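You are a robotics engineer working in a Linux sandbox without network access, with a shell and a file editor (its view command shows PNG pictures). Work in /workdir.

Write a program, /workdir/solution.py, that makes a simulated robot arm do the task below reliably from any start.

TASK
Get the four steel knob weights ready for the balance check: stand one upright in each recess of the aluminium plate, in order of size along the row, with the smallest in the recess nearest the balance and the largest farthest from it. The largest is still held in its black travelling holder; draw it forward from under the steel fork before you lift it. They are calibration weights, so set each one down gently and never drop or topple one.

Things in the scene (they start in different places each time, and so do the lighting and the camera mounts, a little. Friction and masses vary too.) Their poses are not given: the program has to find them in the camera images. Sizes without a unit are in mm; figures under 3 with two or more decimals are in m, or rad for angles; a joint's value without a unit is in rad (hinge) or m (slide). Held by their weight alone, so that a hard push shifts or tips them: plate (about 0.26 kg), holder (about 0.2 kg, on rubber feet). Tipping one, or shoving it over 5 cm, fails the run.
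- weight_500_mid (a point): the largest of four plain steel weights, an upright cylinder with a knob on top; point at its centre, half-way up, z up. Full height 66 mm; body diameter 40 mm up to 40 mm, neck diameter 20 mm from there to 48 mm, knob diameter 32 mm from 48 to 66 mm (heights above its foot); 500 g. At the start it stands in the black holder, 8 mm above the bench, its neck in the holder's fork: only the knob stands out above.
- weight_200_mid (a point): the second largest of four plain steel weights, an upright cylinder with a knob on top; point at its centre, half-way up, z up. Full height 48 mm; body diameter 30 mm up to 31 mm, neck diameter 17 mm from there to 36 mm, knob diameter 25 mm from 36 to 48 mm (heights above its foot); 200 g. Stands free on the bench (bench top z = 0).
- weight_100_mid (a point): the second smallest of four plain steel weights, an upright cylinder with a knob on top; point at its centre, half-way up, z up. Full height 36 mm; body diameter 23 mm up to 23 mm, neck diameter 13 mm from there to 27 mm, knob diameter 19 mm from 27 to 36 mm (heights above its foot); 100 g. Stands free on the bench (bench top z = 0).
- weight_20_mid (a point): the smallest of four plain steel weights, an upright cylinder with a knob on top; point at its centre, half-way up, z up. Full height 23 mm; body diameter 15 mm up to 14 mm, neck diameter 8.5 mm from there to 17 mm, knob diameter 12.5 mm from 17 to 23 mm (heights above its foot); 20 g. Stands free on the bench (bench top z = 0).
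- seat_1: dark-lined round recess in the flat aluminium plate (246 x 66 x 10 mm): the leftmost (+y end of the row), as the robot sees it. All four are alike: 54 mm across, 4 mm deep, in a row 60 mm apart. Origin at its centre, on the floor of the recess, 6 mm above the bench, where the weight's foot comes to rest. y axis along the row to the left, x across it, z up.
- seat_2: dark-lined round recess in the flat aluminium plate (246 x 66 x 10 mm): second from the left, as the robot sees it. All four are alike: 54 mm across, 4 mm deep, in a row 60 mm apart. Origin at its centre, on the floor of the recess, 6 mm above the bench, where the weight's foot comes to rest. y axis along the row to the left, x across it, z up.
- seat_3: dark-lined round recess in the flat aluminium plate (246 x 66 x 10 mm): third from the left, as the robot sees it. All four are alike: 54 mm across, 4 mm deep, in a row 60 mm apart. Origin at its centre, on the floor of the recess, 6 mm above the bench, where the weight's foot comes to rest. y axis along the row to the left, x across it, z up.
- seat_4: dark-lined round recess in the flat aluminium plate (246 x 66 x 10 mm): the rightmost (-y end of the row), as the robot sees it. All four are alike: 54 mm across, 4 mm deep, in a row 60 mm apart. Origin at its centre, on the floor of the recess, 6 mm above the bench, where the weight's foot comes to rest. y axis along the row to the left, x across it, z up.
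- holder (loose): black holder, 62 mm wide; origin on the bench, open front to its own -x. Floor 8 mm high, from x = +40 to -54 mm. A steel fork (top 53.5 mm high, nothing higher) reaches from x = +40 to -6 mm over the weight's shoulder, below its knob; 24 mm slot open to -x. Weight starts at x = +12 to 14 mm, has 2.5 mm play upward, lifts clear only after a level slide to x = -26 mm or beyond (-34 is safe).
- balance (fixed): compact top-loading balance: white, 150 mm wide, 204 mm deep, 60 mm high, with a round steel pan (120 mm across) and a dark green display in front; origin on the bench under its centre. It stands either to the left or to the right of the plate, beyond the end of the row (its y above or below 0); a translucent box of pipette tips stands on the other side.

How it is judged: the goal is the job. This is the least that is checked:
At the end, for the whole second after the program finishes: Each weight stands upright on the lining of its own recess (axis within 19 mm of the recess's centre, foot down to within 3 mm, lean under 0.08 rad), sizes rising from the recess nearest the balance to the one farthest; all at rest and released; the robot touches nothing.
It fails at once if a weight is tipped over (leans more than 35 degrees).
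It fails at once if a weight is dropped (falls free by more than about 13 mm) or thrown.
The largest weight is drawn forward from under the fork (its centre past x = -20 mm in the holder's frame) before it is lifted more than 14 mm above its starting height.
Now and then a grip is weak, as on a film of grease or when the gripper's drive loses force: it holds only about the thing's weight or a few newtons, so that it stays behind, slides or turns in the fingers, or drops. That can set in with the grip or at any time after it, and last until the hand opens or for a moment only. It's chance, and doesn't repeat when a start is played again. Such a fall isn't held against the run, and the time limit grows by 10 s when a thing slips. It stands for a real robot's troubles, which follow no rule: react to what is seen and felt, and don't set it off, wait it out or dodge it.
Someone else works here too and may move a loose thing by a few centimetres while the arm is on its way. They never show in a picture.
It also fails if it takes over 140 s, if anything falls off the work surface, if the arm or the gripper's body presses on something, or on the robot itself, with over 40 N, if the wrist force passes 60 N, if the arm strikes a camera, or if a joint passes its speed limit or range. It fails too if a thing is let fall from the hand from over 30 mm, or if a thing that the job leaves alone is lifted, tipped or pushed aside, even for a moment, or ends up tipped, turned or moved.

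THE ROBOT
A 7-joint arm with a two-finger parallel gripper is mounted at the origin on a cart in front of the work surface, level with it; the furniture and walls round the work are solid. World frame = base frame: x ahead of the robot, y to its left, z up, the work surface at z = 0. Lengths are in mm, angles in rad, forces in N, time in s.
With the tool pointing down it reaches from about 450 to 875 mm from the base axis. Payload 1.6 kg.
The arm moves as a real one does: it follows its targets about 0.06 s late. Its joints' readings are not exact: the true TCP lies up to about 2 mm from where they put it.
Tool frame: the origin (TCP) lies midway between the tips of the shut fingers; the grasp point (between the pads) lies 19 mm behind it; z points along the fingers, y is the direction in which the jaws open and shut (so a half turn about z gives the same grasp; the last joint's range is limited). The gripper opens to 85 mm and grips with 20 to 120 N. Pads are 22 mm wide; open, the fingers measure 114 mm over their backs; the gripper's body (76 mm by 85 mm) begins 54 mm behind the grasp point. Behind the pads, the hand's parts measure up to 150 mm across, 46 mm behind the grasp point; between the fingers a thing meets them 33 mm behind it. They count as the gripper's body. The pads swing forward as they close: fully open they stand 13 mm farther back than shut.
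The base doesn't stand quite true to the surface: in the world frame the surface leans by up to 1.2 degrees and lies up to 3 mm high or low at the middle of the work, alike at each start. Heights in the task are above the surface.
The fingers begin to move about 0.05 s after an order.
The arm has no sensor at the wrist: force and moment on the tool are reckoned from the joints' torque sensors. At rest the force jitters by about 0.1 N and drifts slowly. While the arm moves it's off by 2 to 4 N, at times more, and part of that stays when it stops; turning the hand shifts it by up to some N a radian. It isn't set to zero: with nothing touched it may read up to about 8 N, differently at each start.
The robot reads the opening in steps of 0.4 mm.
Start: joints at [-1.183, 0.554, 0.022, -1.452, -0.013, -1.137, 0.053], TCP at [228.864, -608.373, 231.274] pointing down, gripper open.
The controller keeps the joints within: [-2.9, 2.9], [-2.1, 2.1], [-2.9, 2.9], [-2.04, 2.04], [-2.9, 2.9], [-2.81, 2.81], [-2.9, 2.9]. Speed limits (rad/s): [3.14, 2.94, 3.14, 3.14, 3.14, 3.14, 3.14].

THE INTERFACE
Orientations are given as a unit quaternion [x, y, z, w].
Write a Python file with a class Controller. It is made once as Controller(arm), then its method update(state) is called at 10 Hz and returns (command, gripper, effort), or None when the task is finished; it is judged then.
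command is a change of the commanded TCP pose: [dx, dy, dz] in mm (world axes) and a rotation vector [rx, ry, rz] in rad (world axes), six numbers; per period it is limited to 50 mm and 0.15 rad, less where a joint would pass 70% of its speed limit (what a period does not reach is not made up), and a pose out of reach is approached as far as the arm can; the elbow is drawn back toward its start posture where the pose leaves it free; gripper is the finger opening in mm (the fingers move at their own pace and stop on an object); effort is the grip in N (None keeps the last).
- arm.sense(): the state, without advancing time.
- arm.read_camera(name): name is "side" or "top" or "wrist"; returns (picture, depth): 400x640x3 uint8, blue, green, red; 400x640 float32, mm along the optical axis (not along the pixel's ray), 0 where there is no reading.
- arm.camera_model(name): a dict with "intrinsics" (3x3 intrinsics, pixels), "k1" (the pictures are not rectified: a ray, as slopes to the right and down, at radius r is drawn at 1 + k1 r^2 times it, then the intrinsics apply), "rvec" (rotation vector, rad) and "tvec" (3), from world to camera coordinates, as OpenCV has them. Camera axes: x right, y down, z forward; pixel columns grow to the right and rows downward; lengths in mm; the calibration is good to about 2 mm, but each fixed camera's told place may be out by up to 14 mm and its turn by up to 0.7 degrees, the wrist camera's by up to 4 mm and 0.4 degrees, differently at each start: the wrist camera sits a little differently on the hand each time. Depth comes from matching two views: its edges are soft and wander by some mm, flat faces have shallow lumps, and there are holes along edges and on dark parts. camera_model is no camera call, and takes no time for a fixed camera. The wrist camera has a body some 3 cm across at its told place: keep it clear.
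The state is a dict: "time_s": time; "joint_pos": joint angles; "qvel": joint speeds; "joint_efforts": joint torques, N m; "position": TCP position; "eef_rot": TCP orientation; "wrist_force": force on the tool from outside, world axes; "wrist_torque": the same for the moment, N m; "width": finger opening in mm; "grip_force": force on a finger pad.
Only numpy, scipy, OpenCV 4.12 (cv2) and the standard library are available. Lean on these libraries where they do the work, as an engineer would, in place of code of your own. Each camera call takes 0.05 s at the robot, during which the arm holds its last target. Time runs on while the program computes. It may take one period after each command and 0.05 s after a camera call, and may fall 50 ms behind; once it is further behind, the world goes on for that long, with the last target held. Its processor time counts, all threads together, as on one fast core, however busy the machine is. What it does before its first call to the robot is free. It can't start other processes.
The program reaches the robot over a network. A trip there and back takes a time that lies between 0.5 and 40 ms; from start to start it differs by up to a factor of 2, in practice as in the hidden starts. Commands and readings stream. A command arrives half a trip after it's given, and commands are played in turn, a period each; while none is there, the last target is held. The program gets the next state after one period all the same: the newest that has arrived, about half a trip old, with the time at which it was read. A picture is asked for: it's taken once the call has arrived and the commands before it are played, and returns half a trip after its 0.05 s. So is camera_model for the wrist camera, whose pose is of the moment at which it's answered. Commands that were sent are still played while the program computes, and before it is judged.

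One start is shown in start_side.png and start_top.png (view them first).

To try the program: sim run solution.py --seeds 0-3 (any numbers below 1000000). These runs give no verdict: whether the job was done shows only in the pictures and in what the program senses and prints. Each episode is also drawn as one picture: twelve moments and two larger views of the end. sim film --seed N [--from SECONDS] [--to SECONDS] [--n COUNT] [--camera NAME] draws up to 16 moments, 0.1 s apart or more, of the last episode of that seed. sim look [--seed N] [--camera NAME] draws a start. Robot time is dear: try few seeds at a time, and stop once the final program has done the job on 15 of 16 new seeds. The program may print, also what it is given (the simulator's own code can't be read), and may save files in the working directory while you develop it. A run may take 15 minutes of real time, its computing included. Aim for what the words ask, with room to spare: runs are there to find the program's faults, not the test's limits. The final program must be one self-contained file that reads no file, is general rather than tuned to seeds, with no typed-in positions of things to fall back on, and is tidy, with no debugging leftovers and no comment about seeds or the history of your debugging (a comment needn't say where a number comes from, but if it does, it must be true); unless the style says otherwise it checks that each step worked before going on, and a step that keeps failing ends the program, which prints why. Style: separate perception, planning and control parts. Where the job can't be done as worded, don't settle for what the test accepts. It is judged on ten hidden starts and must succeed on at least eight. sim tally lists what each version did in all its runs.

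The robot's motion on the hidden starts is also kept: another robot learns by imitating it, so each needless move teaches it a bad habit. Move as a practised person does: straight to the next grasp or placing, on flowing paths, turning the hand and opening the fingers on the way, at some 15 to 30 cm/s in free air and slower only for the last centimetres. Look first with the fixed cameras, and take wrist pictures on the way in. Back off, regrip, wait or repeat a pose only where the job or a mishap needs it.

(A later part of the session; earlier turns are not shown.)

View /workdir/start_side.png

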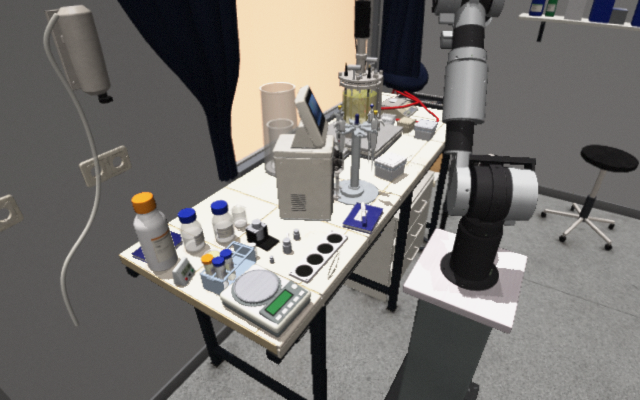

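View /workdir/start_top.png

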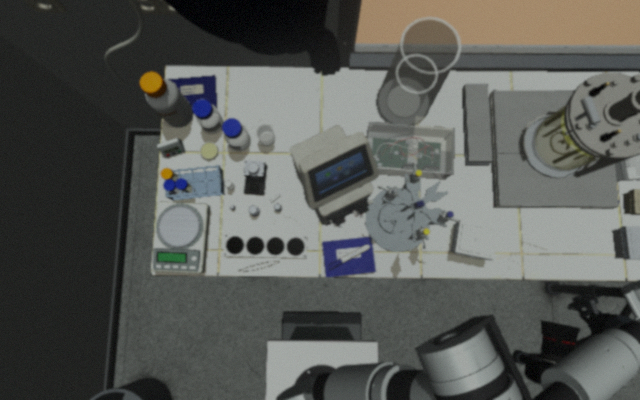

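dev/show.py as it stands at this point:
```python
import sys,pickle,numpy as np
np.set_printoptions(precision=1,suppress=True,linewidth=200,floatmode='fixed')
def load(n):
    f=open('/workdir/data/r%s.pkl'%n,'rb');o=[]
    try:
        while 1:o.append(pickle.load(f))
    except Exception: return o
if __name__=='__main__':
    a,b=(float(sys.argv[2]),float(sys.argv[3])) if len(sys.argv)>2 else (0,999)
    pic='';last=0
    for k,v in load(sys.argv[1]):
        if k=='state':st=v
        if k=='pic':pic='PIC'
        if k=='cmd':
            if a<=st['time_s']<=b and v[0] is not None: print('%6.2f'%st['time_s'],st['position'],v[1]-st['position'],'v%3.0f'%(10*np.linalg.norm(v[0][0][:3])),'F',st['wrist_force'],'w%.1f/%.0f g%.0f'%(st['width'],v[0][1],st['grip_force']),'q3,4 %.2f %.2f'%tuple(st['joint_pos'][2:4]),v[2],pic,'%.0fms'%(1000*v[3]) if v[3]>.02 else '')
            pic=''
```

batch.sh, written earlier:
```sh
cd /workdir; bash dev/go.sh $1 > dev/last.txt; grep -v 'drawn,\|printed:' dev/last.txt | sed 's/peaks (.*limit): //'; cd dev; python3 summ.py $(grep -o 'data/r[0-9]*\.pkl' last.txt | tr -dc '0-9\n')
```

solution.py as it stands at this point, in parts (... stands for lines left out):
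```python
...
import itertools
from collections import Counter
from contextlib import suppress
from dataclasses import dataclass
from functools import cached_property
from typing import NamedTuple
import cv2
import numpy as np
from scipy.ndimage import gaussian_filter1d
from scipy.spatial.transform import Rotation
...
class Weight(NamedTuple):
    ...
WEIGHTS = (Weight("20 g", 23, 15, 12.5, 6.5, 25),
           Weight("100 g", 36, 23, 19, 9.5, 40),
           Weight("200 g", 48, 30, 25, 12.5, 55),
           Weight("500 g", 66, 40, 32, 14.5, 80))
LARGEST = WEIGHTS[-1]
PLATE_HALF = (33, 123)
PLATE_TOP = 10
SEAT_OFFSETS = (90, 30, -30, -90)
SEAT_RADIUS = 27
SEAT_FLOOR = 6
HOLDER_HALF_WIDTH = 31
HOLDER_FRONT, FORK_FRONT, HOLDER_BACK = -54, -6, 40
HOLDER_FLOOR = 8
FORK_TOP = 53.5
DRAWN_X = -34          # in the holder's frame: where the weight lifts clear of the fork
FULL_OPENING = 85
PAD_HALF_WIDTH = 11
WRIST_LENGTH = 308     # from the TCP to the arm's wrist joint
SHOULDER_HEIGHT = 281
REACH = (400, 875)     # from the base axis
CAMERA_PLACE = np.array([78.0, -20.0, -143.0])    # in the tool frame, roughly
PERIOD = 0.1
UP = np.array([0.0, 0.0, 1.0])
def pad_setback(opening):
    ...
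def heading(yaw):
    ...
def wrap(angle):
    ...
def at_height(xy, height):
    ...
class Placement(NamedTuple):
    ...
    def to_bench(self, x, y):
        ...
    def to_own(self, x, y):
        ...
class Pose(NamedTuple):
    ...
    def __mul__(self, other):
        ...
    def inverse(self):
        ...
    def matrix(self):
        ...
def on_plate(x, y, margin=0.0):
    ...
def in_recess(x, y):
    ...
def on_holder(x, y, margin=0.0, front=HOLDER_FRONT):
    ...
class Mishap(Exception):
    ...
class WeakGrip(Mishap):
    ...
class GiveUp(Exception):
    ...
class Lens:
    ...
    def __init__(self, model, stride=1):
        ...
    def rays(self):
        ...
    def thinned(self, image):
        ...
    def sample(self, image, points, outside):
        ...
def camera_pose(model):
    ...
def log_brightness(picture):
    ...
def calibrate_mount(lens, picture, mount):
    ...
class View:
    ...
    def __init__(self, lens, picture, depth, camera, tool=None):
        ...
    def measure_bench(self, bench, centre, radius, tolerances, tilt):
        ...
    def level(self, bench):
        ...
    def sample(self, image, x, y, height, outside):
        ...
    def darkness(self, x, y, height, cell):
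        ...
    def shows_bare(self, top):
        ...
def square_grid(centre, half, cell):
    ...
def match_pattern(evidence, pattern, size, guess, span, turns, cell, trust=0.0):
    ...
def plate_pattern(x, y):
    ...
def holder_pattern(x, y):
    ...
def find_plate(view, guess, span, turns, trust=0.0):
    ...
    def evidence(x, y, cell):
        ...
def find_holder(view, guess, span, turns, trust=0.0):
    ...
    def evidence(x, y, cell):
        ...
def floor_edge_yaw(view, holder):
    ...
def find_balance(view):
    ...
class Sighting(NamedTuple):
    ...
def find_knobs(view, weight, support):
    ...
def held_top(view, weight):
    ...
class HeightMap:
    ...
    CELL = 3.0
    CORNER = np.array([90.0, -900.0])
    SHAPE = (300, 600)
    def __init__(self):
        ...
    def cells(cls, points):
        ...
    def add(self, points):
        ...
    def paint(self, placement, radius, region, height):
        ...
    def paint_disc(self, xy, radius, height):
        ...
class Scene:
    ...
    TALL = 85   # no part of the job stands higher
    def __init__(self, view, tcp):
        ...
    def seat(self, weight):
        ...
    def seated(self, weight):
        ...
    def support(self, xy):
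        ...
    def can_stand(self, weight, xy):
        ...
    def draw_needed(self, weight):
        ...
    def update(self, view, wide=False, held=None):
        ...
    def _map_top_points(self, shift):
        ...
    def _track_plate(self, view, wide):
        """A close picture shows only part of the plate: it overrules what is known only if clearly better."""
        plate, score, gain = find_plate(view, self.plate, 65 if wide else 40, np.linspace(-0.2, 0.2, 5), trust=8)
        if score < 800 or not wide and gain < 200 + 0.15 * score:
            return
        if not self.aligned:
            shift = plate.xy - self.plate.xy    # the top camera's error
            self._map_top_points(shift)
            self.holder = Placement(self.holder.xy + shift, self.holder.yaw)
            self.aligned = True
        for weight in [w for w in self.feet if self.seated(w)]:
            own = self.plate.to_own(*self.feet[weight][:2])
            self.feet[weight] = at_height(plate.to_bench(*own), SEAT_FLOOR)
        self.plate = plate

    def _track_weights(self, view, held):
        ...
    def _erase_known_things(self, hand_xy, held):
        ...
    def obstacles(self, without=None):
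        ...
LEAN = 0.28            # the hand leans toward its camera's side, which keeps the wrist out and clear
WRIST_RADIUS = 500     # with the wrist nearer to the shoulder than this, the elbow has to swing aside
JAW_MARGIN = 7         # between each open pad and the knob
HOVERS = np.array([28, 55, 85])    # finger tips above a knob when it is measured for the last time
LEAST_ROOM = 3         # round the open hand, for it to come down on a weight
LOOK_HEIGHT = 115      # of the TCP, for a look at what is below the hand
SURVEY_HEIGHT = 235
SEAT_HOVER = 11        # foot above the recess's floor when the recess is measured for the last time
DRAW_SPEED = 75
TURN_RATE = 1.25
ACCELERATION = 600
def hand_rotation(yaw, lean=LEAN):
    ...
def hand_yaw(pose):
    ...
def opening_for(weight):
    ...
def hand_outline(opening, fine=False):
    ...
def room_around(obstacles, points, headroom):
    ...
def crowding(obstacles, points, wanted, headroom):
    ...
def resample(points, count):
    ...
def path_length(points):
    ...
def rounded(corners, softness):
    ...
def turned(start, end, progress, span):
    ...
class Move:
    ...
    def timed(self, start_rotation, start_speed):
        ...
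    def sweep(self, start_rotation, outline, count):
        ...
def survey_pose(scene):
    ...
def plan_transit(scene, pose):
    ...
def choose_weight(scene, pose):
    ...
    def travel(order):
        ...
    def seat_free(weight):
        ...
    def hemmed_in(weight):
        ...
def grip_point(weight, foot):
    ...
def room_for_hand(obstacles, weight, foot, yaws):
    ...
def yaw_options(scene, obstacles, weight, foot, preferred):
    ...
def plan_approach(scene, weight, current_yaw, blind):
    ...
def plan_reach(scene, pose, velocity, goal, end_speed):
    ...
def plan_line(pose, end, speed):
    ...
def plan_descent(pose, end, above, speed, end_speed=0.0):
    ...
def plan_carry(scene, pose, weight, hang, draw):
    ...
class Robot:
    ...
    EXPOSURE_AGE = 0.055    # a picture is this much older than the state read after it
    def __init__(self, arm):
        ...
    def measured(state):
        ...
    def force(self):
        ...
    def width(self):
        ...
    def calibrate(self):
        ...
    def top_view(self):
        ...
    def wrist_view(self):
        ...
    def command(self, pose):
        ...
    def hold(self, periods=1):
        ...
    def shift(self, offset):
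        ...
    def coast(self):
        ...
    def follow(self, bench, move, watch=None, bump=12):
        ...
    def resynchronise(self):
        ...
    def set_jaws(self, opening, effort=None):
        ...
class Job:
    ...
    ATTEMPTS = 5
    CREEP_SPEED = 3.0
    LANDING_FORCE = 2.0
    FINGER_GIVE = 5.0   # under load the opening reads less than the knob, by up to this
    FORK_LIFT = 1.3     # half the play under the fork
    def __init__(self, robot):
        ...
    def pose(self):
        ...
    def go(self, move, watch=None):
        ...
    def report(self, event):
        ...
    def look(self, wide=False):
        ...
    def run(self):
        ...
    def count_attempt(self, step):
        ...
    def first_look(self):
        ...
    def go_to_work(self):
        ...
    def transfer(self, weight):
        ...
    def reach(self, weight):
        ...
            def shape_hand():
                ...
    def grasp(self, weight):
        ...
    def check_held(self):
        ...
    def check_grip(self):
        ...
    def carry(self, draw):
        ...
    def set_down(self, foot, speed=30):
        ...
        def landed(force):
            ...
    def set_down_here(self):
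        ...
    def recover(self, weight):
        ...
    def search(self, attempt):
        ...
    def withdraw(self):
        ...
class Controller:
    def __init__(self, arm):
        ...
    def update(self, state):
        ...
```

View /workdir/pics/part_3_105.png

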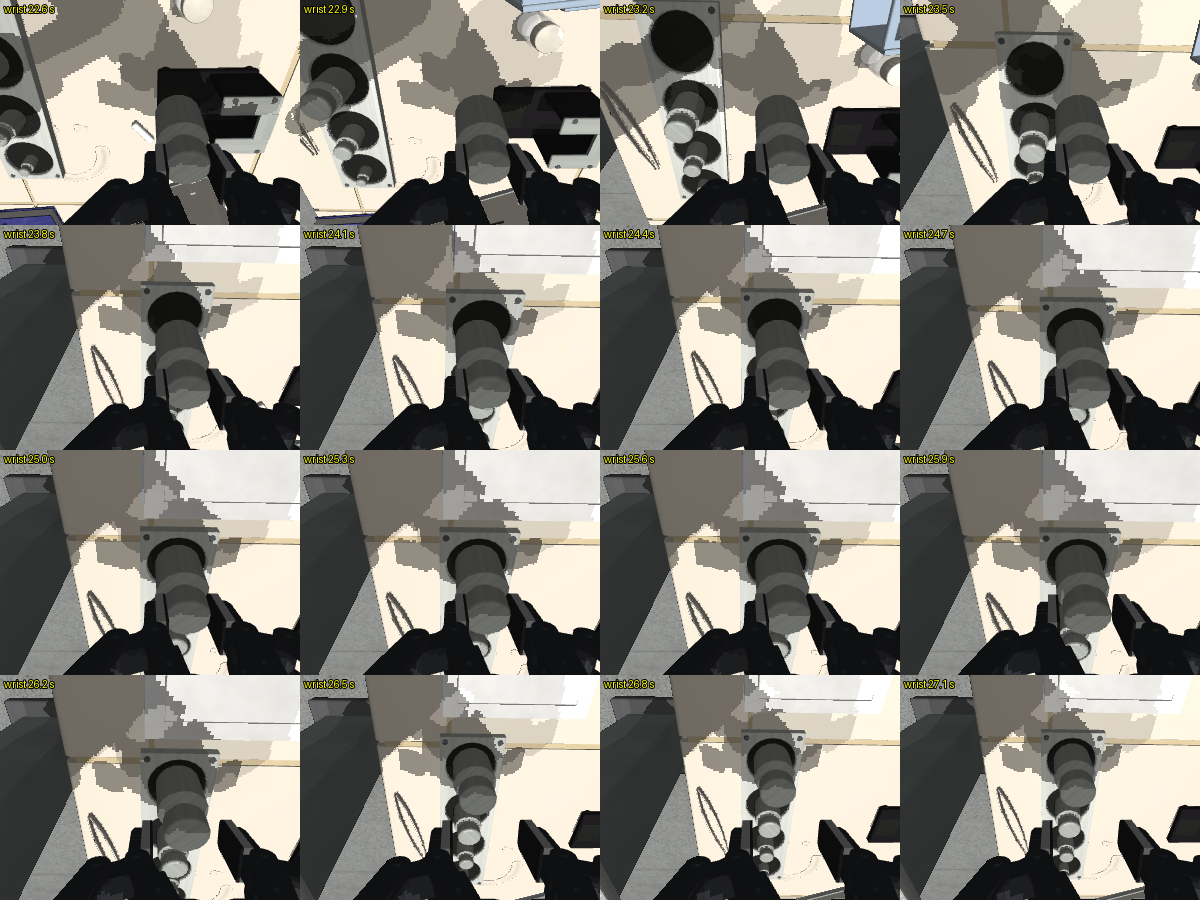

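```bash
cd /workdir && bash dev/batch.sh 105 && cd dev && python3 replay.py $(grep -o 'data/r[0-9]*\.pkl' last.txt | tr -dc '0-9\n') | cut -c1-220; cat replay.py
```

```text
seed 105: ran (27.16 s, 0.11 s of it while the program computed)
  {'wrist_N': 8.59, 'joint_speed': 0.36}; upsets: ['weight_20 was moved 29 mm at 4.4 s']
    /workdir/data/r3610.pkl
1 run
3610 | w22.4 g13-54 1.3s land 1.8N creep4 | w10.3 g25-25 1.5s land 0.6N creep5 | w16.7 g39-39 1.1s land 0.8N creep6 | w28.8 g79-80 2.4s draw [[1, 2, 1, 0, 0], [-3, -2, -5, -4, -5]] land 4.0N creep7 q3 -0.20 q7 -1.00
mount [-1.8 -4.1  1.7]
[447.5 220.0] [651.5 212.0] [-90, -30, 30, 90]
0 3.9 [502.0 233.9 229.4] z0 4.6 plate [430.5 197.0] 0.020 holder [631.5 194.0] 0.036 None
       20 g[529.0 205.5   0.0]0.3 100 g[524.4 133.1   0.0]2.2 200 g[535.3 276.6   0.0]1.7 500 g[645.5 194.4   8.0]1.9 | lost []
1 5.0 [536.5 278.2  73.0] z0 4.1 plate [430.5 197.0] 0.020 holder [631.5 194.0] 0.036 None
       20 g[553.1 225.0   0.0]0.9 200 g[537.4 277.1   0.0]1.0 | lost []
2 7.4 [431.9 228.7  54.2] z0 5.0 plate [430.5 197.0] 0.020 holder [631.5 194.0] 0.036 ('200 g', 6.638904571533203)
        | lost []
3 9.7 [552.8 225.3  49.8] z0 3.5 plate [430.5 197.0] 0.020 holder [631.5 194.0] 0.036 None
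       20 g[552.6 225.3   0.0]0.5 200 g[430.8 225.5   6.0]1.0 off 1.8 | lost []
4 12.2 [434.5 109.8  36.4] z0 4.8 plate [430.5 197.0] 0.020 holder [631.5 194.0] 0.036 ('20 g', 5.315008163452148)
       100 g[521.9 135.0   0.0]1.8 | lost []
5 14.6 [520.0 135.0  64.6] z0 4.6 plate [430.5 197.0] 0.020 holder [631.5 194.0] 0.036 None
       100 g[523.6 133.5   0.0]0.9 200 g[429.1 226.0   6.0]1.5 off 1.3 | lost []
6 16.6 [433.6 167.6  43.7] z0 4.9 plate [430.5 197.0] 0.020 holder [631.5 194.0] 0.036 ('100 g', 9.607166290283203)
       200 g[429.3 227.8   6.0]1.2 off 1.1 | lost []
7 19.7 [643.9 195.4  98.8] z0 3.8 plate [428.5 192.0] 0.020 holder [631.5 192.0] 0.039 None
       20 g[434.0 103.3   6.0]2.5 off 3.9 500 g[645.4 192.5   8.0]1.9 | lost []
8 23.5 [428.1 283.5  69.5] z0 4.2 plate [433.5 197.0] 0.020 holder [631.5 192.0] 0.039 ('500 g', 13.781028747558594)
        | lost []
9 25.8 [433.1 288.8 109.3] z0 4.8 plate [433.5 197.0] 0.020 holder [631.5 192.0] 0.039 None
       100 g[432.8 166.3   6.0]1.4 off 1.5 200 g[430.8 227.7   6.0]1.2 off 2.2 500 g[431.6 286.9   6.0]1.4 off 0.1 | lost []
import sys;sys.path.insert(0,'..')
from show import *
import solution as S,cv2
rec=load(sys.argv[1]);want=[int(a) for a in sys.argv[2:]]
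models=[v for k,v in rec if k=='model'];idx=[i for i,(k,v) in enumerate(rec) if k=='pic']
class A:
    def sense(s):return s.q.pop(0)
    def read_camera(s,n):return s.p
    def camera_model(s,n):return models[n=='wrist']
a=A();a.q=[rec[0][1]];r=S.Robot(a);m0=r.mount.position
a.p=rec[idx[0]][1];r.calibrate();print('mount',r.mount.position-m0);a.p=rec[idx[1]][1];sc=S.Scene(r.top_view(),r.target.position)
print(sc.plate.xy,sc.holder.xy,list(sc.seat_offsets.values()))
o=[]
for n,i in enumerate(idx[2:]):
    if rec[i-1][0]!='sense' or i+1>=len(rec):continue
    a.q=[rec[i-1][1],rec[i+1][1]];st=a.q[0];a.p=rec[i][1];v=r.wrist_view()
    held=min(S.WEIGHTS,key=lambda w:abs(w.knob-2.5-st['width'])) if st['grip_force']>3 and st['width']>4 else None
    if held: sc.feet.pop(held,None)
    sc.update(v,wide=st['position'][2]>200,held=held)
    print(n,'%.1f'%st['time_s'],st['position'],'z0 %.1f'%(sc.bench.inverse()*S.Pose(np.array([480,200,0.]),S.Rotation.identity())).position[2],'plate',sc.plate.xy,'%.3f'%sc.plate.yaw,'holder',sc.holder.xy,'%.3f'%sc.holder.yaw,held and (held.name,S.held_top(v,held)))
    print('      ',' '.join('%s%s%s%.1f%s'%(w.name,s.foot,'' if s.whole else 'PART',s.misfit,' off %.1f'%np.linalg.norm(s.foot-sc.seat(w)) if s.foot[2]==6 else '') for w,s in sc.sightings.items()),'| lost',[w.name for w in S.WEIGHTS if w not in sc.feet and w is not held])
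    if '-y' in __import__('os').environ.get('O',''): print('      yaws',[(round(np.degrees(y)),int(h),round(float(S.room_for_hand(sc.obstacles(w),w,sc.feet[w],[y])[0]))) for w in S.WEIGHTS if w in sc.feet for y,h in [S.plan_approach(sc,w,1.57,[])]])
    if n in want: H=sc.obstacles().heights[70:250,300:480][::-1,::-1];cv2.imwrite('../pics/b.png',cv2.resize(cv2.applyColorMap(np.clip(H*2.5,0,255).astype(np.uint8),cv2.COLORMAP_JET),None,fx=5,fy=5,interpolation=0))
    if held: sc.feet[held]=sc.seat(held)
    if n in want:
        im=a.p[0].copy();L=S.Lens(models[1])
        def dr(P,c):
            q=P@v.to_camera[:,:3].T+v.to_camera[:,3];x=q[:,:2]/q[:,2:];x=x*(1+L.k1*(x**2).sum(1,keepdims=True))*L.matrix[0,0]+L.matrix[:2,2]
            for u in x:cv2.circle(im,(int(round(u[0])),int(round(u[1]))),1,c,-1)
        t=np.linspace(0,6.28,30)
        for y in S.SEAT_OFFSETS: dr(np.array([S.at_height(sc.plate.to_bench(27*np.cos(k),y+27*np.sin(k)),10) for k in t]),(0,0,255))
        dr(np.array([S.at_height(sc.holder.to_bench(x,y),8) for x in np.linspace(-54,-6,8) for y in (-31,31)]),(0,255,0))
        for w,s in sc.sightings.items(): dr(np.array([s.foot+[w.knob/2*np.cos(k),w.knob/2*np.sin(k),w.height] for k in t[::2]]),(255,0,0))
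        cv2.putText(im,str(n),(5,20),0,.7,(0,0,255),2);o.append(im)
if o:
    if len(o)%2:o.append(0*o[0])
    cv2.imwrite('../pics/a.png',np.vstack([np.hstack(o[i:i+2]) for i in range(0,len(o),2)]))
```

```bash
cd /workdir/dev && cat > platejump.py <<'E'
import sys,glob,re,subprocess
from concurrent.futures import ThreadPoolExecutor
ids=sorted(int(re.findall(r'\d+',f)[0]) for f in glob.glob('../data/r*.pkl'))
def f(n):
    o=subprocess.run(['python3','replay.py',str(n)],capture_output=True,text=True)
    last=None;out=[];offs=[]
    for l in o.stdout.splitlines():
        m=re.match(r'(\d+) (\S+) \[(.*?)\] z0 \S+ plate \[(.*?)\] (\S+) holder \[.*?\] \S+ (.*)',l)
        if m:
            p=[float(x) for x in m[4].split()]+[float(m[5])]
            if last and p!=last: out.append('pic%s@%s %s d=(%.0f,%.0f,%.3f)'%(m[1],m[3].split(),m[6][:8],p[0]-last[0],p[1]-last[1],p[2]-last[2]))
            last=p
        offs+=[float(x) for x in re.findall(r'off (\S+)',l)]
    return n,out,max(offs or [0]),o.stderr[-80:]
for r in ThreadPoolExecutor(4).map(f,ids): print(*r)
E
python3 platejump.py
```

```text
2110 [] 3.7 
2111 ["pic3@['523.1', '137.5', '75.8'] None d=(-3,0,0.000)", "pic5@['522.8', '270.8', '48.1'] None d=(3,-2,0.000)", "pic6@['430.8', '103.8', '36.1'] ('20 g', d=(-3,5,0.000)", "pic8@['436.1', '285.4', '67.4'] ('500 g' d=(5,-2,0.000)"] 4.0 
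2112 [] 0 
2114 [] 1.6 
2142 [] 1.3 
2145 [] 2.0 
2148 [] 4.1 
2166 [] 3.6 
2361 [] 0 
2364 [] 4.3 
2366 [] 1.8 
2371 [] 2.7 
2396 [] 1.7 
2410 [] 2.7 
2420 [] 3.3 
2428 [] 2.0 
2672 [] 1.1 
2676 [] 1.2 
2677 ["pic9@['416.8', '267.1', '70.1'] ('500 g' d=(3,1,0.000)"] 2.0 
2678 [] 3.3 
2711 ["pic4@['431.4', '91.9', '34.5'] ('20 g', d=(-2,3,0.000)", "pic5@['528.1', '276.9', '72.8'] None d=(2,-3,0.000)", "pic8@['444.7', '271.7', '67.0'] ('500 g' d=(2,2,0.000)"] 3.0 
2719 ["pic8@['417.8', '256.1', '70.3'] ('500 g' d=(3,2,0.000)"] 3.8 
2723 ["pic8@['440.1', '272.7', '68.7'] ('500 g' d=(4,2,0.000)"] 3.3 
2726 ["pic9@['422.6', '85.6', '112.4'] None d=(-2,3,0.000)"] 2.6 
2840 ["pic10@['459.8', '233.3', '228.9'] None d=(2,0,0.000)", "pic12@['450.0', '158.5', '230.5'] None d=(-2,2,0.000)", "pic14@['519.3', '178.7', '229.0'] None d=(0,-2,0.000)", "pic16@['472.9', '236.2', '229.3'] None d=(2,0,0.000)"] 2.4 
2841 [] 2.7 
2842 ["pic11@['492.0', '204.2', '231.7'] None d=(-2,0,0.000)", "pic13@['474.6', '244.4', '231.7'] None d=(2,0,0.000)", "pic15@['464.2', '169.5', '233.6'] None d=(-2,0,0.000)", "pic17@['534.1', '189.7', '231.8'] None d=(2,0,0.000)"] 2.7 
2843 ["pic13@['432.2', '104.8', '70.0'] ('500 g' d=(-2,0,0.000)"] 2.6 
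3318 [] 2.7 
3319 [] 2.6 
3610 ["pic7@['643.9', '195.4', '98.8'] None d=(-2,-5,0.000)", "pic8@['428.1', '283.5', '69.5'] ('500 g' d=(5,5,0.000)"] 3.9
```

```bash
cd /workdir && cat > dev/ends.py <<'E'
import sys,glob,cv2,numpy as np,os
t=[]
for s in sys.argv[1:]:
    f=max(glob.glob(f'/workdir/pics/film_*_{s}.png'),key=os.path.getmtime);im=cv2.imread(f)
    w=im[675:,100:520];top=cv2.resize(im[865:1005,660:1110],None,fx=420/450,fy=420/450,interpolation=cv2.INTER_AREA)
    c=np.vstack([w,top[:,:420]]);cv2.putText(c,s,(5,28),0,1,(0,0,255),2);t.append(c)
while len(t)%4:t.append(0*t[0])
cv2.imwrite('/workdir/pics/ends.png',np.vstack([np.hstack(t[i:i+4]) for i in range(0,len(t),4)]))
E
python3 dev/ends.py 100 104 106 107 108 109 110 111
```

View /workdir/pics/ends.png

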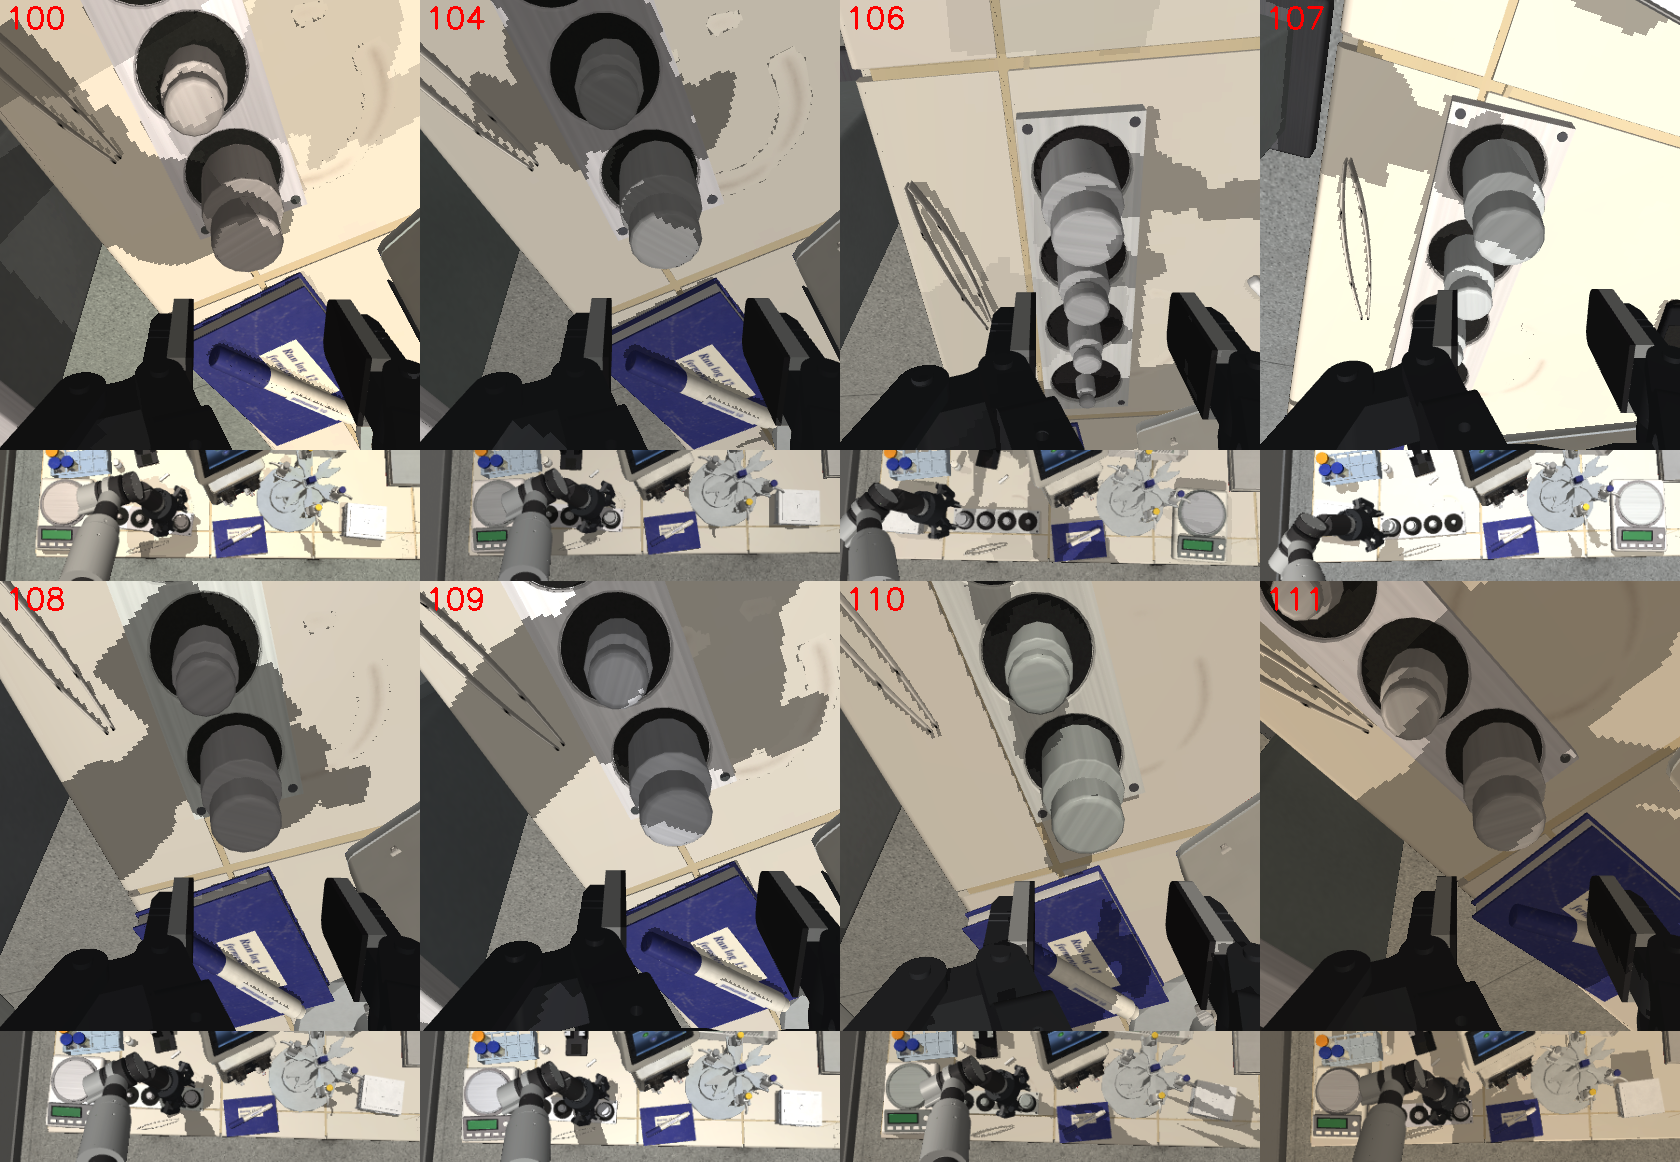

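```bash
cd /workdir && python3 - <<'E'
s=open('solution.py').read()
old='''        """A close picture shows only part of the plate: it overrules what is known only if clearly better."""
        plate, score, gain = find_plate(view, self.plate, 65 if wide else 40, np.linspace(-0.2, 0.2, 5), trust=8)
        if score < 800 or not wide and gain < 200 + 0.15 * score:
            return
        if not self.aligned:
            shift = plate.xy - self.plate.xy    # the top camera's error
            self._map_top_points(shift)
'''
new='''        """A close picture shows only part of the plate: it overrules what is known only if clearly better.

        From beside the plate the view is aslant and less exact, so only a large shift is believed.
        """
        plate, score, gain = find_plate(view, self.plate, 65 if wide else 40, np.linspace(-0.2, 0.2, 5), trust=8)
        shift = plate.xy - self.plate.xy
        believed = on_plate(*self.plate.to_own(*view.tool.position[:2]), 20) or np.linalg.norm(shift) > 10
        if score < 800 or not (wide or believed and gain > 200 + 0.15 * score):
            return
        if not self.aligned:    # the first shift is the top camera's error
            self._map_top_points(shift)
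'''
assert old in s
open('solution.py','w').write(s.replace(old,new))
E
python3 -c "import solution" && awk 'length>120' solution.py; cd dev; python3 platejump.py | grep -v '\[\]' ; python3 replay.py 3610 | tail -6 | cut -c1-200
```

```text
2111 ["pic6@['430.8', '103.8', '36.1'] ('20 g', d=(-3,2,0.000)", "pic8@['436.1', '285.4', '67.4'] ('500 g' d=(5,0,0.000)"] 3.2 
2677 ["pic9@['416.8', '267.1', '70.1'] ('500 g' d=(3,1,0.000)"] 2.0 
2711 ["pic4@['431.4', '91.9', '34.5'] ('20 g', d=(-2,3,0.000)", "pic8@['444.7', '271.7', '67.0'] ('500 g' d=(5,-2,0.000)"] 3.8 
2719 ["pic8@['417.8', '256.1', '70.3'] ('500 g' d=(3,2,0.000)"] 3.8 
2723 ["pic8@['440.1', '272.7', '68.7'] ('500 g' d=(4,2,0.000)"] 3.3 
2726 ["pic9@['422.6', '85.6', '112.4'] None d=(-2,3,0.000)"] 2.6 
2840 ["pic10@['459.8', '233.3', '228.9'] None d=(2,0,0.000)", "pic12@['450.0', '158.5', '230.5'] None d=(-2,2,0.000)", "pic14@['519.3', '178.7', '229.0'] None d=(0,-2,0.000)", "pic16@['472.9', '236.2', '229.3'] None d=(2,0,0.000)"] 2.4 
2842 ["pic11@['492.0', '204.2', '231.7'] None d=(-2,0,0.000)", "pic13@['474.6', '244.4', '231.7'] None d=(2,0,0.000)", "pic15@['464.2', '169.5', '233.6'] None d=(-2,0,0.000)", "pic17@['534.1', '189.7', '231.8'] None d=(2,0,0.000)"] 2.7 
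2843 ["pic13@['432.2', '104.8', '70.0'] ('500 g' d=(-2,0,0.000)"] 2.6 
7 19.7 [643.9 195.4  98.8] z0 3.8 plate [430.5 197.0] 0.020 holder [631.5 192.0] 0.039 None
       20 g[434.0 103.3   6.0]2.5 off 4.1 500 g[645.4 192.5   8.0]1.9 | lost []
8 23.5 [428.1 283.5  69.5] z0 4.2 plate [430.5 197.0] 0.020 holder [631.5 192.0] 0.039 ('500 g', 13.781028747558594)
        | lost []
9 25.8 [433.1 288.8 109.3] z0 4.8 plate [430.5 197.0] 0.020 holder [631.5 192.0] 0.039 None
       100 g[432.8 166.3   6.0]1.4 off 1.8 200 g[430.8 227.7   6.0]1.2 off 1.1 500 g[431.6 286.9   6.0]1.4 off 2.9 | lost []
```

```bash
cd /workdir && md5sum solution.py && sim run solution.py --seeds 112-119 2>&1 | tee dev/final_c.txt | grep -v drawn | sed 's/peaks (.*limit): //'
```

```text
f912a8cb71bc945657f71a38a54ebcaa  solution.py
seed 112: ran (31.31 s, 0.07 s of it while the program computed)
  {'wrist_N': 8.13, 'joint_speed': 0.36}
  printed:
    11.4 s: the grip on the 200 g weight has gone weak
seed 113: ran (28.12 s, 0.06 s of it while the program computed)
  {'wrist_N': 10.39, 'joint_speed': 0.35}
seed 114: ran (28.07 s, 0.14 s of it while the program computed)
  {'wrist_N': 5.87, 'joint_speed': 0.35}
seed 115: ran (26.51 s)
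  {'wrist_N': 8.31, 'joint_speed': 0.39}
  printed:
    0.0 s: the plate or the holder is not in the top picture
    0.0 s: the plate or the holder is not in the top picture
seed 116: ran (27.86 s, 0.07 s of it while the program computed)
  {'wrist_N': 9.58, 'joint_speed': 0.25}
seed 117: ran (27.63 s, 0.08 s of it while the program computed)
  {'wrist_N': 9.54, 'joint_speed': 0.24}; upsets: ['weight_20 was moved 29 mm at 3.9 s']
seed 118: ran (29.94 s, 0.09 s of it while the program computed)
  {'wrist_N': 7.72, 'joint_speed': 0.34}; upsets: ['weight_20 was moved 15 mm at 4.3 s']
  printed:
    11.1 s: the grip on the 20 g weight has gone weak
seed 119: ran (26.83 s, 0.05 s of it while the program computed)
  {'wrist_N': 9.35, 'joint_speed': 0.24}; upsets: ['weight_20 was moved 27 mm at 4.5 s']
  printed:
    5.2 s: the 20 g weight has been moved
8 run
```

```bash
cd /workdir && cat > dev/grabtop.py <<'E'
import pickle,os
class Controller:
    def __init__(s,arm):
        d=dict(state=arm.sense(),model=arm.camera_model('top'),pics=[arm.read_camera('top') for _ in range(5)])
        n='/workdir/data/top%d.pk'%os.getpid();pickle.dump(d,open(n,'wb'));print(n)
    def update(s,st): return None
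E
sim run dev/grabtop.py --seeds 115 | grep data
cat > dev/topscore.py <<'E'
import sys;sys.path.insert(0,'..')
from show import *
import solution as S,cv2,glob,re
def score(model,pic):
    v=S.View(S.Lens(model),*pic,S.camera_pose(model));c=np.array([np.mean(S.REACH),0.])
    b=v.measure_bench(S.Pose(np.zeros(3),S.Rotation.identity()),c,550,(12,10,8,6,5,4,4),tilt=True);v.level(b)
    p,ps,_=S.find_plate(v,S.Placement(c,0),380,np.linspace(-1.5,1.5,31));h,hs=S.find_holder(v,p,330,np.linspace(-np.pi,np.pi,29))
    return v,p,ps,h,hs
if __name__=='__main__':
  for f in glob.glob('../data/top*.pk'):
    d=pickle.load(open(f,'rb'))
    for pic in d['pics']: v,p,ps,h,hs=score(d['model'],pic);print(f,p.xy,'%.2f %d'%(p.yaw,ps),h.xy,'%.2f %d'%(h.yaw,hs))
    cv2.imwrite('../pics/a.png',cv2.resize(pic[0],None,fx=2,fy=2))
  for f in sorted(glob.glob('../data/r*.pkl')):
    rec=load(re.findall(r'\d+',f)[0]);m=[v for k,v in rec if k=='model'][0];pic=[v for k,v in rec if k=='pic'][1]
    v,p,ps,h,hs=score(m,pic);print(f,p.xy,'%.2f %d'%(p.yaw,ps),h.xy,'%.2f %d'%(h.yaw,hs))
E
cd dev; python3 topscore.py
```

View /workdir/pics/a.png

```text
    /workdir/data/top4347.pk
../data/top4347.pk [1010.5  377.0] 0.00 4068 [1018.5  446.0] -1.69 2844
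../data/top4347.pk [1010.5  375.0] 0.00 4058 [979.5 541.0] -3.14 -1931
../data/top4347.pk [1009.5  370.0] 0.00 4074 [1016.5  146.0] -1.58 5133
../data/top4347.pk [1010.5  380.0] 0.00 4081 [979.5 540.0] -3.14 -1818
../data/top4347.pk [1010.5  374.0] 0.00 4067 [1016.5  546.0] 0.05 -2180
../data/r2110.pkl [419.5 215.0] 0.12 9166 [619.5 220.0] -0.04 7817
../data/r2111.pkl [434.5 195.0] -0.06 8754 [632.5 220.0] 0.20 8249
../data/r2112.pkl [422.5 193.0] 0.06 7748 [651.5 193.0] -0.07 7943
../data/r2114.pkl [439.5 192.0] -0.06 8196 [624.5 199.0] -0.28 8084
../data/r2142.pkl [455.5 177.0] 0.06 8818 [657.5 225.0] 0.25 8116
../data/r2145.pkl [442.5 173.0] -0.08 7761 [637.5 195.0] 0.21 8034
../data/r2148.pkl [397.5 185.0] 0.10 8756 [607.5 185.0] -0.09 8012
../data/r2166.pkl [420.5 208.0] -0.08 8785 [633.5 203.0] -0.23 8098
../data/r2361.pkl [422.5 193.0] 0.06 7748 [651.5 193.0] -0.07 7943
../data/r2364.pkl [454.5 203.0] -0.06 8445 [636.5 231.0] -0.30 7935
../data/r2366.pkl [435.5 187.0] 0.10 8425 [638.5 222.0] 0.15 8247
../data/r2371.pkl [434.5 198.0] -0.10 7117 [637.5 197.0] -0.08 7516
../data/r2396.pkl [420.5 165.0] -0.04 9049 [633.5 175.0] 0.23 8330
../data/r2410.pkl [427.5 177.0] -0.04 8344 [615.5 210.0] 0.06 8159
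../data/r2420.pkl [429.5 198.0] -0.10 8719 [657.5 216.0] 0.05 8007
../data/r2428.pkl [434.5 212.0] -0.10 6712 [639.5 230.0] 0.04 7644
../data/r2672.pkl [422.5 193.0] 0.06 7748 [651.5 193.0] -0.07 7943
../data/r2676.pkl [420.5 165.0] -0.04 9049 [633.5 175.0] 0.23 8330
../data/r2677.pkl [414.5 165.0] 0.02 8724 [629.5 177.0] 0.31 7702
../data/r2678.pkl [429.5 198.0] -0.10 8719 [657.5 216.0] 0.05 8007
../data/r2711.pkl [449.5 197.0] -0.10 7727 [656.5 237.0] -0.23 7610
../data/r2719.pkl [420.5 165.0] 0.02 8864 [635.5 220.0] 0.19 7995
../data/r2723.pkl [437.5 178.0] -0.10 8147 [642.5 208.0] -0.18 7976
../data/r2726.pkl [409.5 193.0] 0.02 8406 [629.5 226.0] -0.25 7916
../data/r2840.pkl [404.5 155.0] -0.02 8125 [604.5 190.0] 0.22 7674
../data/r2841.pkl [442.5 167.0] -0.04 9174 [659.5 213.0] -0.17 7826
../data/r2842.pkl [414.5 177.0] 0.06 7439 [634.5 212.0] -0.20 7821
../data/r2843.pkl [434.5 212.0] -0.10 8300 [614.5 215.0] 0.29 8098
../data/r3318.pkl [444.5 170.0] 0.02 8291 [631.5 218.0] -0.07 8004
../data/r3319.pkl [429.5 192.0] -0.04 7613 [656.5 209.0] 0.03 7857
../data/r3610.pkl [447.5 220.0] -0.02 9000 [651.5 212.0] 0.03 7874
```

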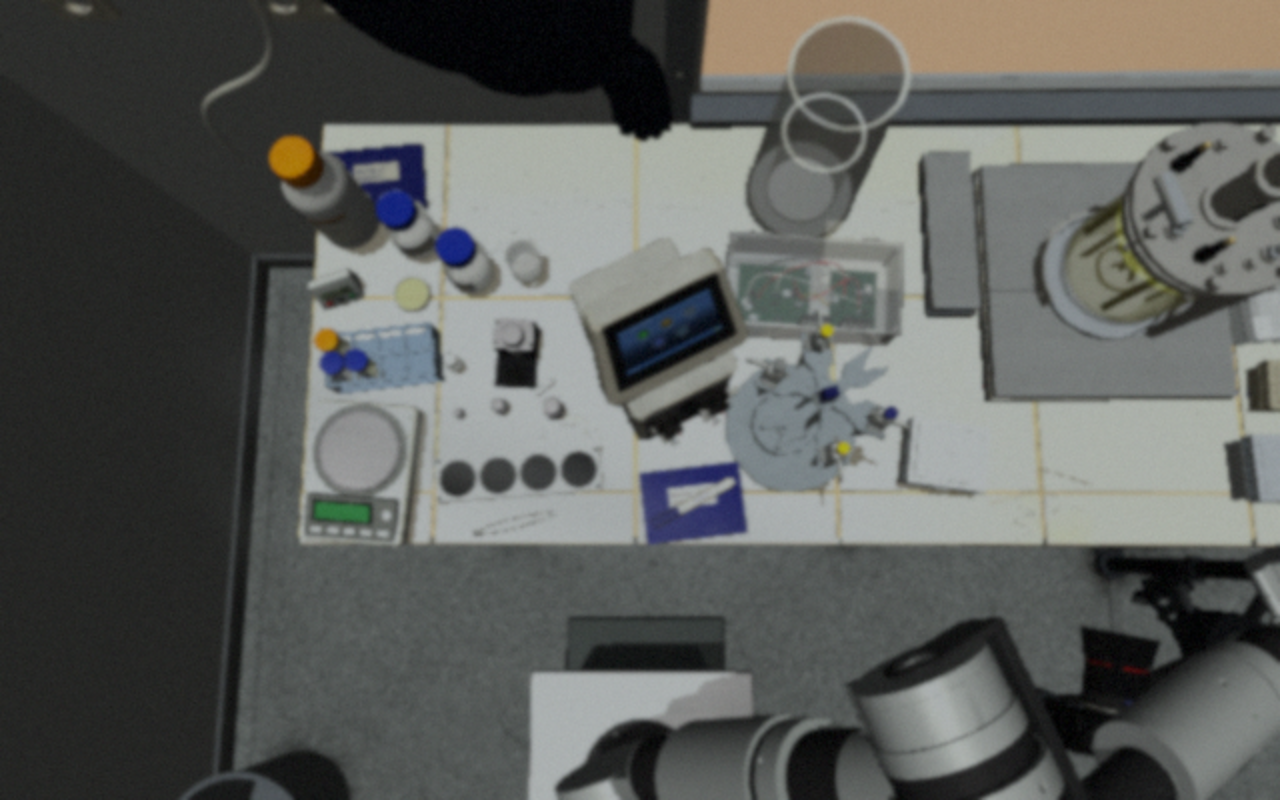

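```bash
cd /workdir && ls pics/*_115.png; cat > dev/contrast.py <<'E'
from topscore import *
def con(v,x,y,h,cell):
    hidden=v.sample(v.hides_floor,x,y,h,1)>.1
    im=v.sample(v.brightness,x,y,h,0);im[hidden]=np.percentile(im[~hidden],70)
    return cv2.morphologyEx(im,cv2.MORPH_CLOSE,np.ones((int(76/cell)|1,)*2,np.uint8))-im,hidden
def allpics():
    for f in sorted(glob.glob('../data/top*.pk')):
        d=pickle.load(open(f,'rb'));yield f,d['model'],d['pics'][0]
    for f in sorted(glob.glob('../data/r*.pkl')):
        rec=load(re.findall(r'\d+',f)[0]);yield f,[v for k,v in rec if k=='model'][0],[v for k,v in rec if k=='pic'][1]
if __name__=='__main__':
  for f,m,pic in allpics():
    v,*_=score(m,pic)
    p,ps,_=S.find_plate(v,S.Placement(np.array([430,190.]),0),50,np.linspace(-.2,.2,5))
    x,y=S.square_grid(p.xy,140,2);c,hid=con(v,x,y,8,2);a,b=p.to_own(x,y)
    print(f,p.xy,int(ps),'recess',['%.2f'%np.median(c[np.hypot(a,b-o)<20]) for o in S.SEAT_OFFSETS],'rim %.2f'%np.median(c[S.on_plate(a,b)&~S.in_recess(a,b)]))
E
cd dev; python3 contrast.py
```

```text
pics/film_68_115.png
../data/top4347.pk [430.0 183.0] 4642 recess ['1.06', '0.95', '0.97', '1.12'] rim 0.07
../data/r2110.pkl [418.0 215.0] 9212 recess ['1.93', '1.93', '1.94', '1.94'] rim 0.17
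../data/r2111.pkl [435.0 195.0] 8688 recess ['2.07', '2.07', '2.08', '2.07'] rim 0.09
../data/r2112.pkl [422.0 193.0] 7722 recess ['1.94', '1.94', '1.92', '1.94'] rim 0.07
../data/r2114.pkl [440.0 193.0] 8149 recess ['1.99', '1.99', '2.00', '2.01'] rim 0.09
../data/r2142.pkl [455.0 177.0] 8763 recess ['1.94', '1.96', '1.94', '1.94'] rim 0.10
../data/r2145.pkl [443.0 173.0] 7789 recess ['1.36', '1.37', '1.39', '1.41'] rim 0.06
../data/r2148.pkl [398.0 185.0] 8798 recess ['1.94', '1.95', '1.95', '1.96'] rim 0.12
../data/r2166.pkl [422.0 208.0] 8816 recess ['2.11', '2.08', '2.10', '2.11'] rim 0.08
../data/r2361.pkl [422.0 193.0] 7722 recess ['1.94', '1.94', '1.92', '1.94'] rim 0.07
../data/r2364.pkl [455.0 203.0] 8400 recess ['1.42', '1.47', '1.47', '1.46'] rim 0.05
../data/r2366.pkl [435.0 187.0] 8426 recess ['1.97', '2.00', '1.98', '1.97'] rim 0.11
../data/r2371.pkl [435.0 198.0] 7109 recess ['1.26', '1.26', '1.28', '1.30'] rim 0.07
../data/r2396.pkl [422.0 165.0] 9065 recess ['1.97', '1.96', '1.97', '1.97'] rim 0.09
../data/r2410.pkl [427.0 177.0] 8387 recess ['1.35', '1.39', '1.40', '1.41'] rim 0.08
../data/r2420.pkl [430.0 198.0] 8676 recess ['1.99', '2.02', '2.02', '2.01'] rim 0.08
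../data/r2428.pkl [435.0 212.0] 6714 recess ['1.40', '1.41', '1.42', '1.41'] rim 0.05
../data/r2672.pkl [422.0 193.0] 7722 recess ['1.94', '1.94', '1.92', '1.94'] rim 0.07
../data/r2676.pkl [422.0 165.0] 9065 recess ['1.97', '1.96', '1.97', '1.97'] rim 0.09
../data/r2677.pkl [415.0 165.0] 8703 recess ['2.24', '1.87', '1.72', '1.73'] rim 0.26
../data/r2678.pkl [430.0 198.0] 8676 recess ['1.99', '2.02', '2.02', '2.01'] rim 0.08
../data/r2711.pkl [450.0 197.0] 7727 recess ['1.23', '1.25', '1.27', '1.31'] rim 0.11
../data/r2719.pkl [420.0 165.0] 8819 recess ['2.02', '2.00', '2.00', '2.01'] rim 0.09
../data/r2723.pkl [437.0 178.0] 8171 recess ['1.89', '2.05', '2.03', '2.00'] rim 0.08
../data/r2726.pkl [410.0 193.0] 8393 recess ['1.89', '1.91', '1.93', '1.94'] rim 0.09
../data/r2840.pkl [403.0 155.0] 8151 recess ['1.36', '1.34', '1.34', '1.34'] rim 0.13
../data/r2841.pkl [442.0 167.0] 9214 recess ['1.98', '1.98', '1.98', '2.00'] rim 0.17
../data/r2842.pkl [413.0 178.0] 7460 recess ['1.60', '1.57', '1.57', '1.58'] rim 0.08
../data/r2843.pkl [435.0 212.0] 8292 recess ['1.99', '2.00', '2.01', '2.01'] rim 0.09
../data/r3318.pkl [443.0 170.0] 8293 recess ['2.04', '2.06', '2.06', '2.08'] rim 0.10
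../data/r3319.pkl [430.0 192.0] 7581 recess ['1.46', '1.47', '1.49', '1.46'] rim 0.08
../data/r3610.pkl [448.0 220.0] 9035 recess ['1.99', '2.01', '2.00', '2.00'] rim 0.10
```

View /workdir/pics/film_68_115.png

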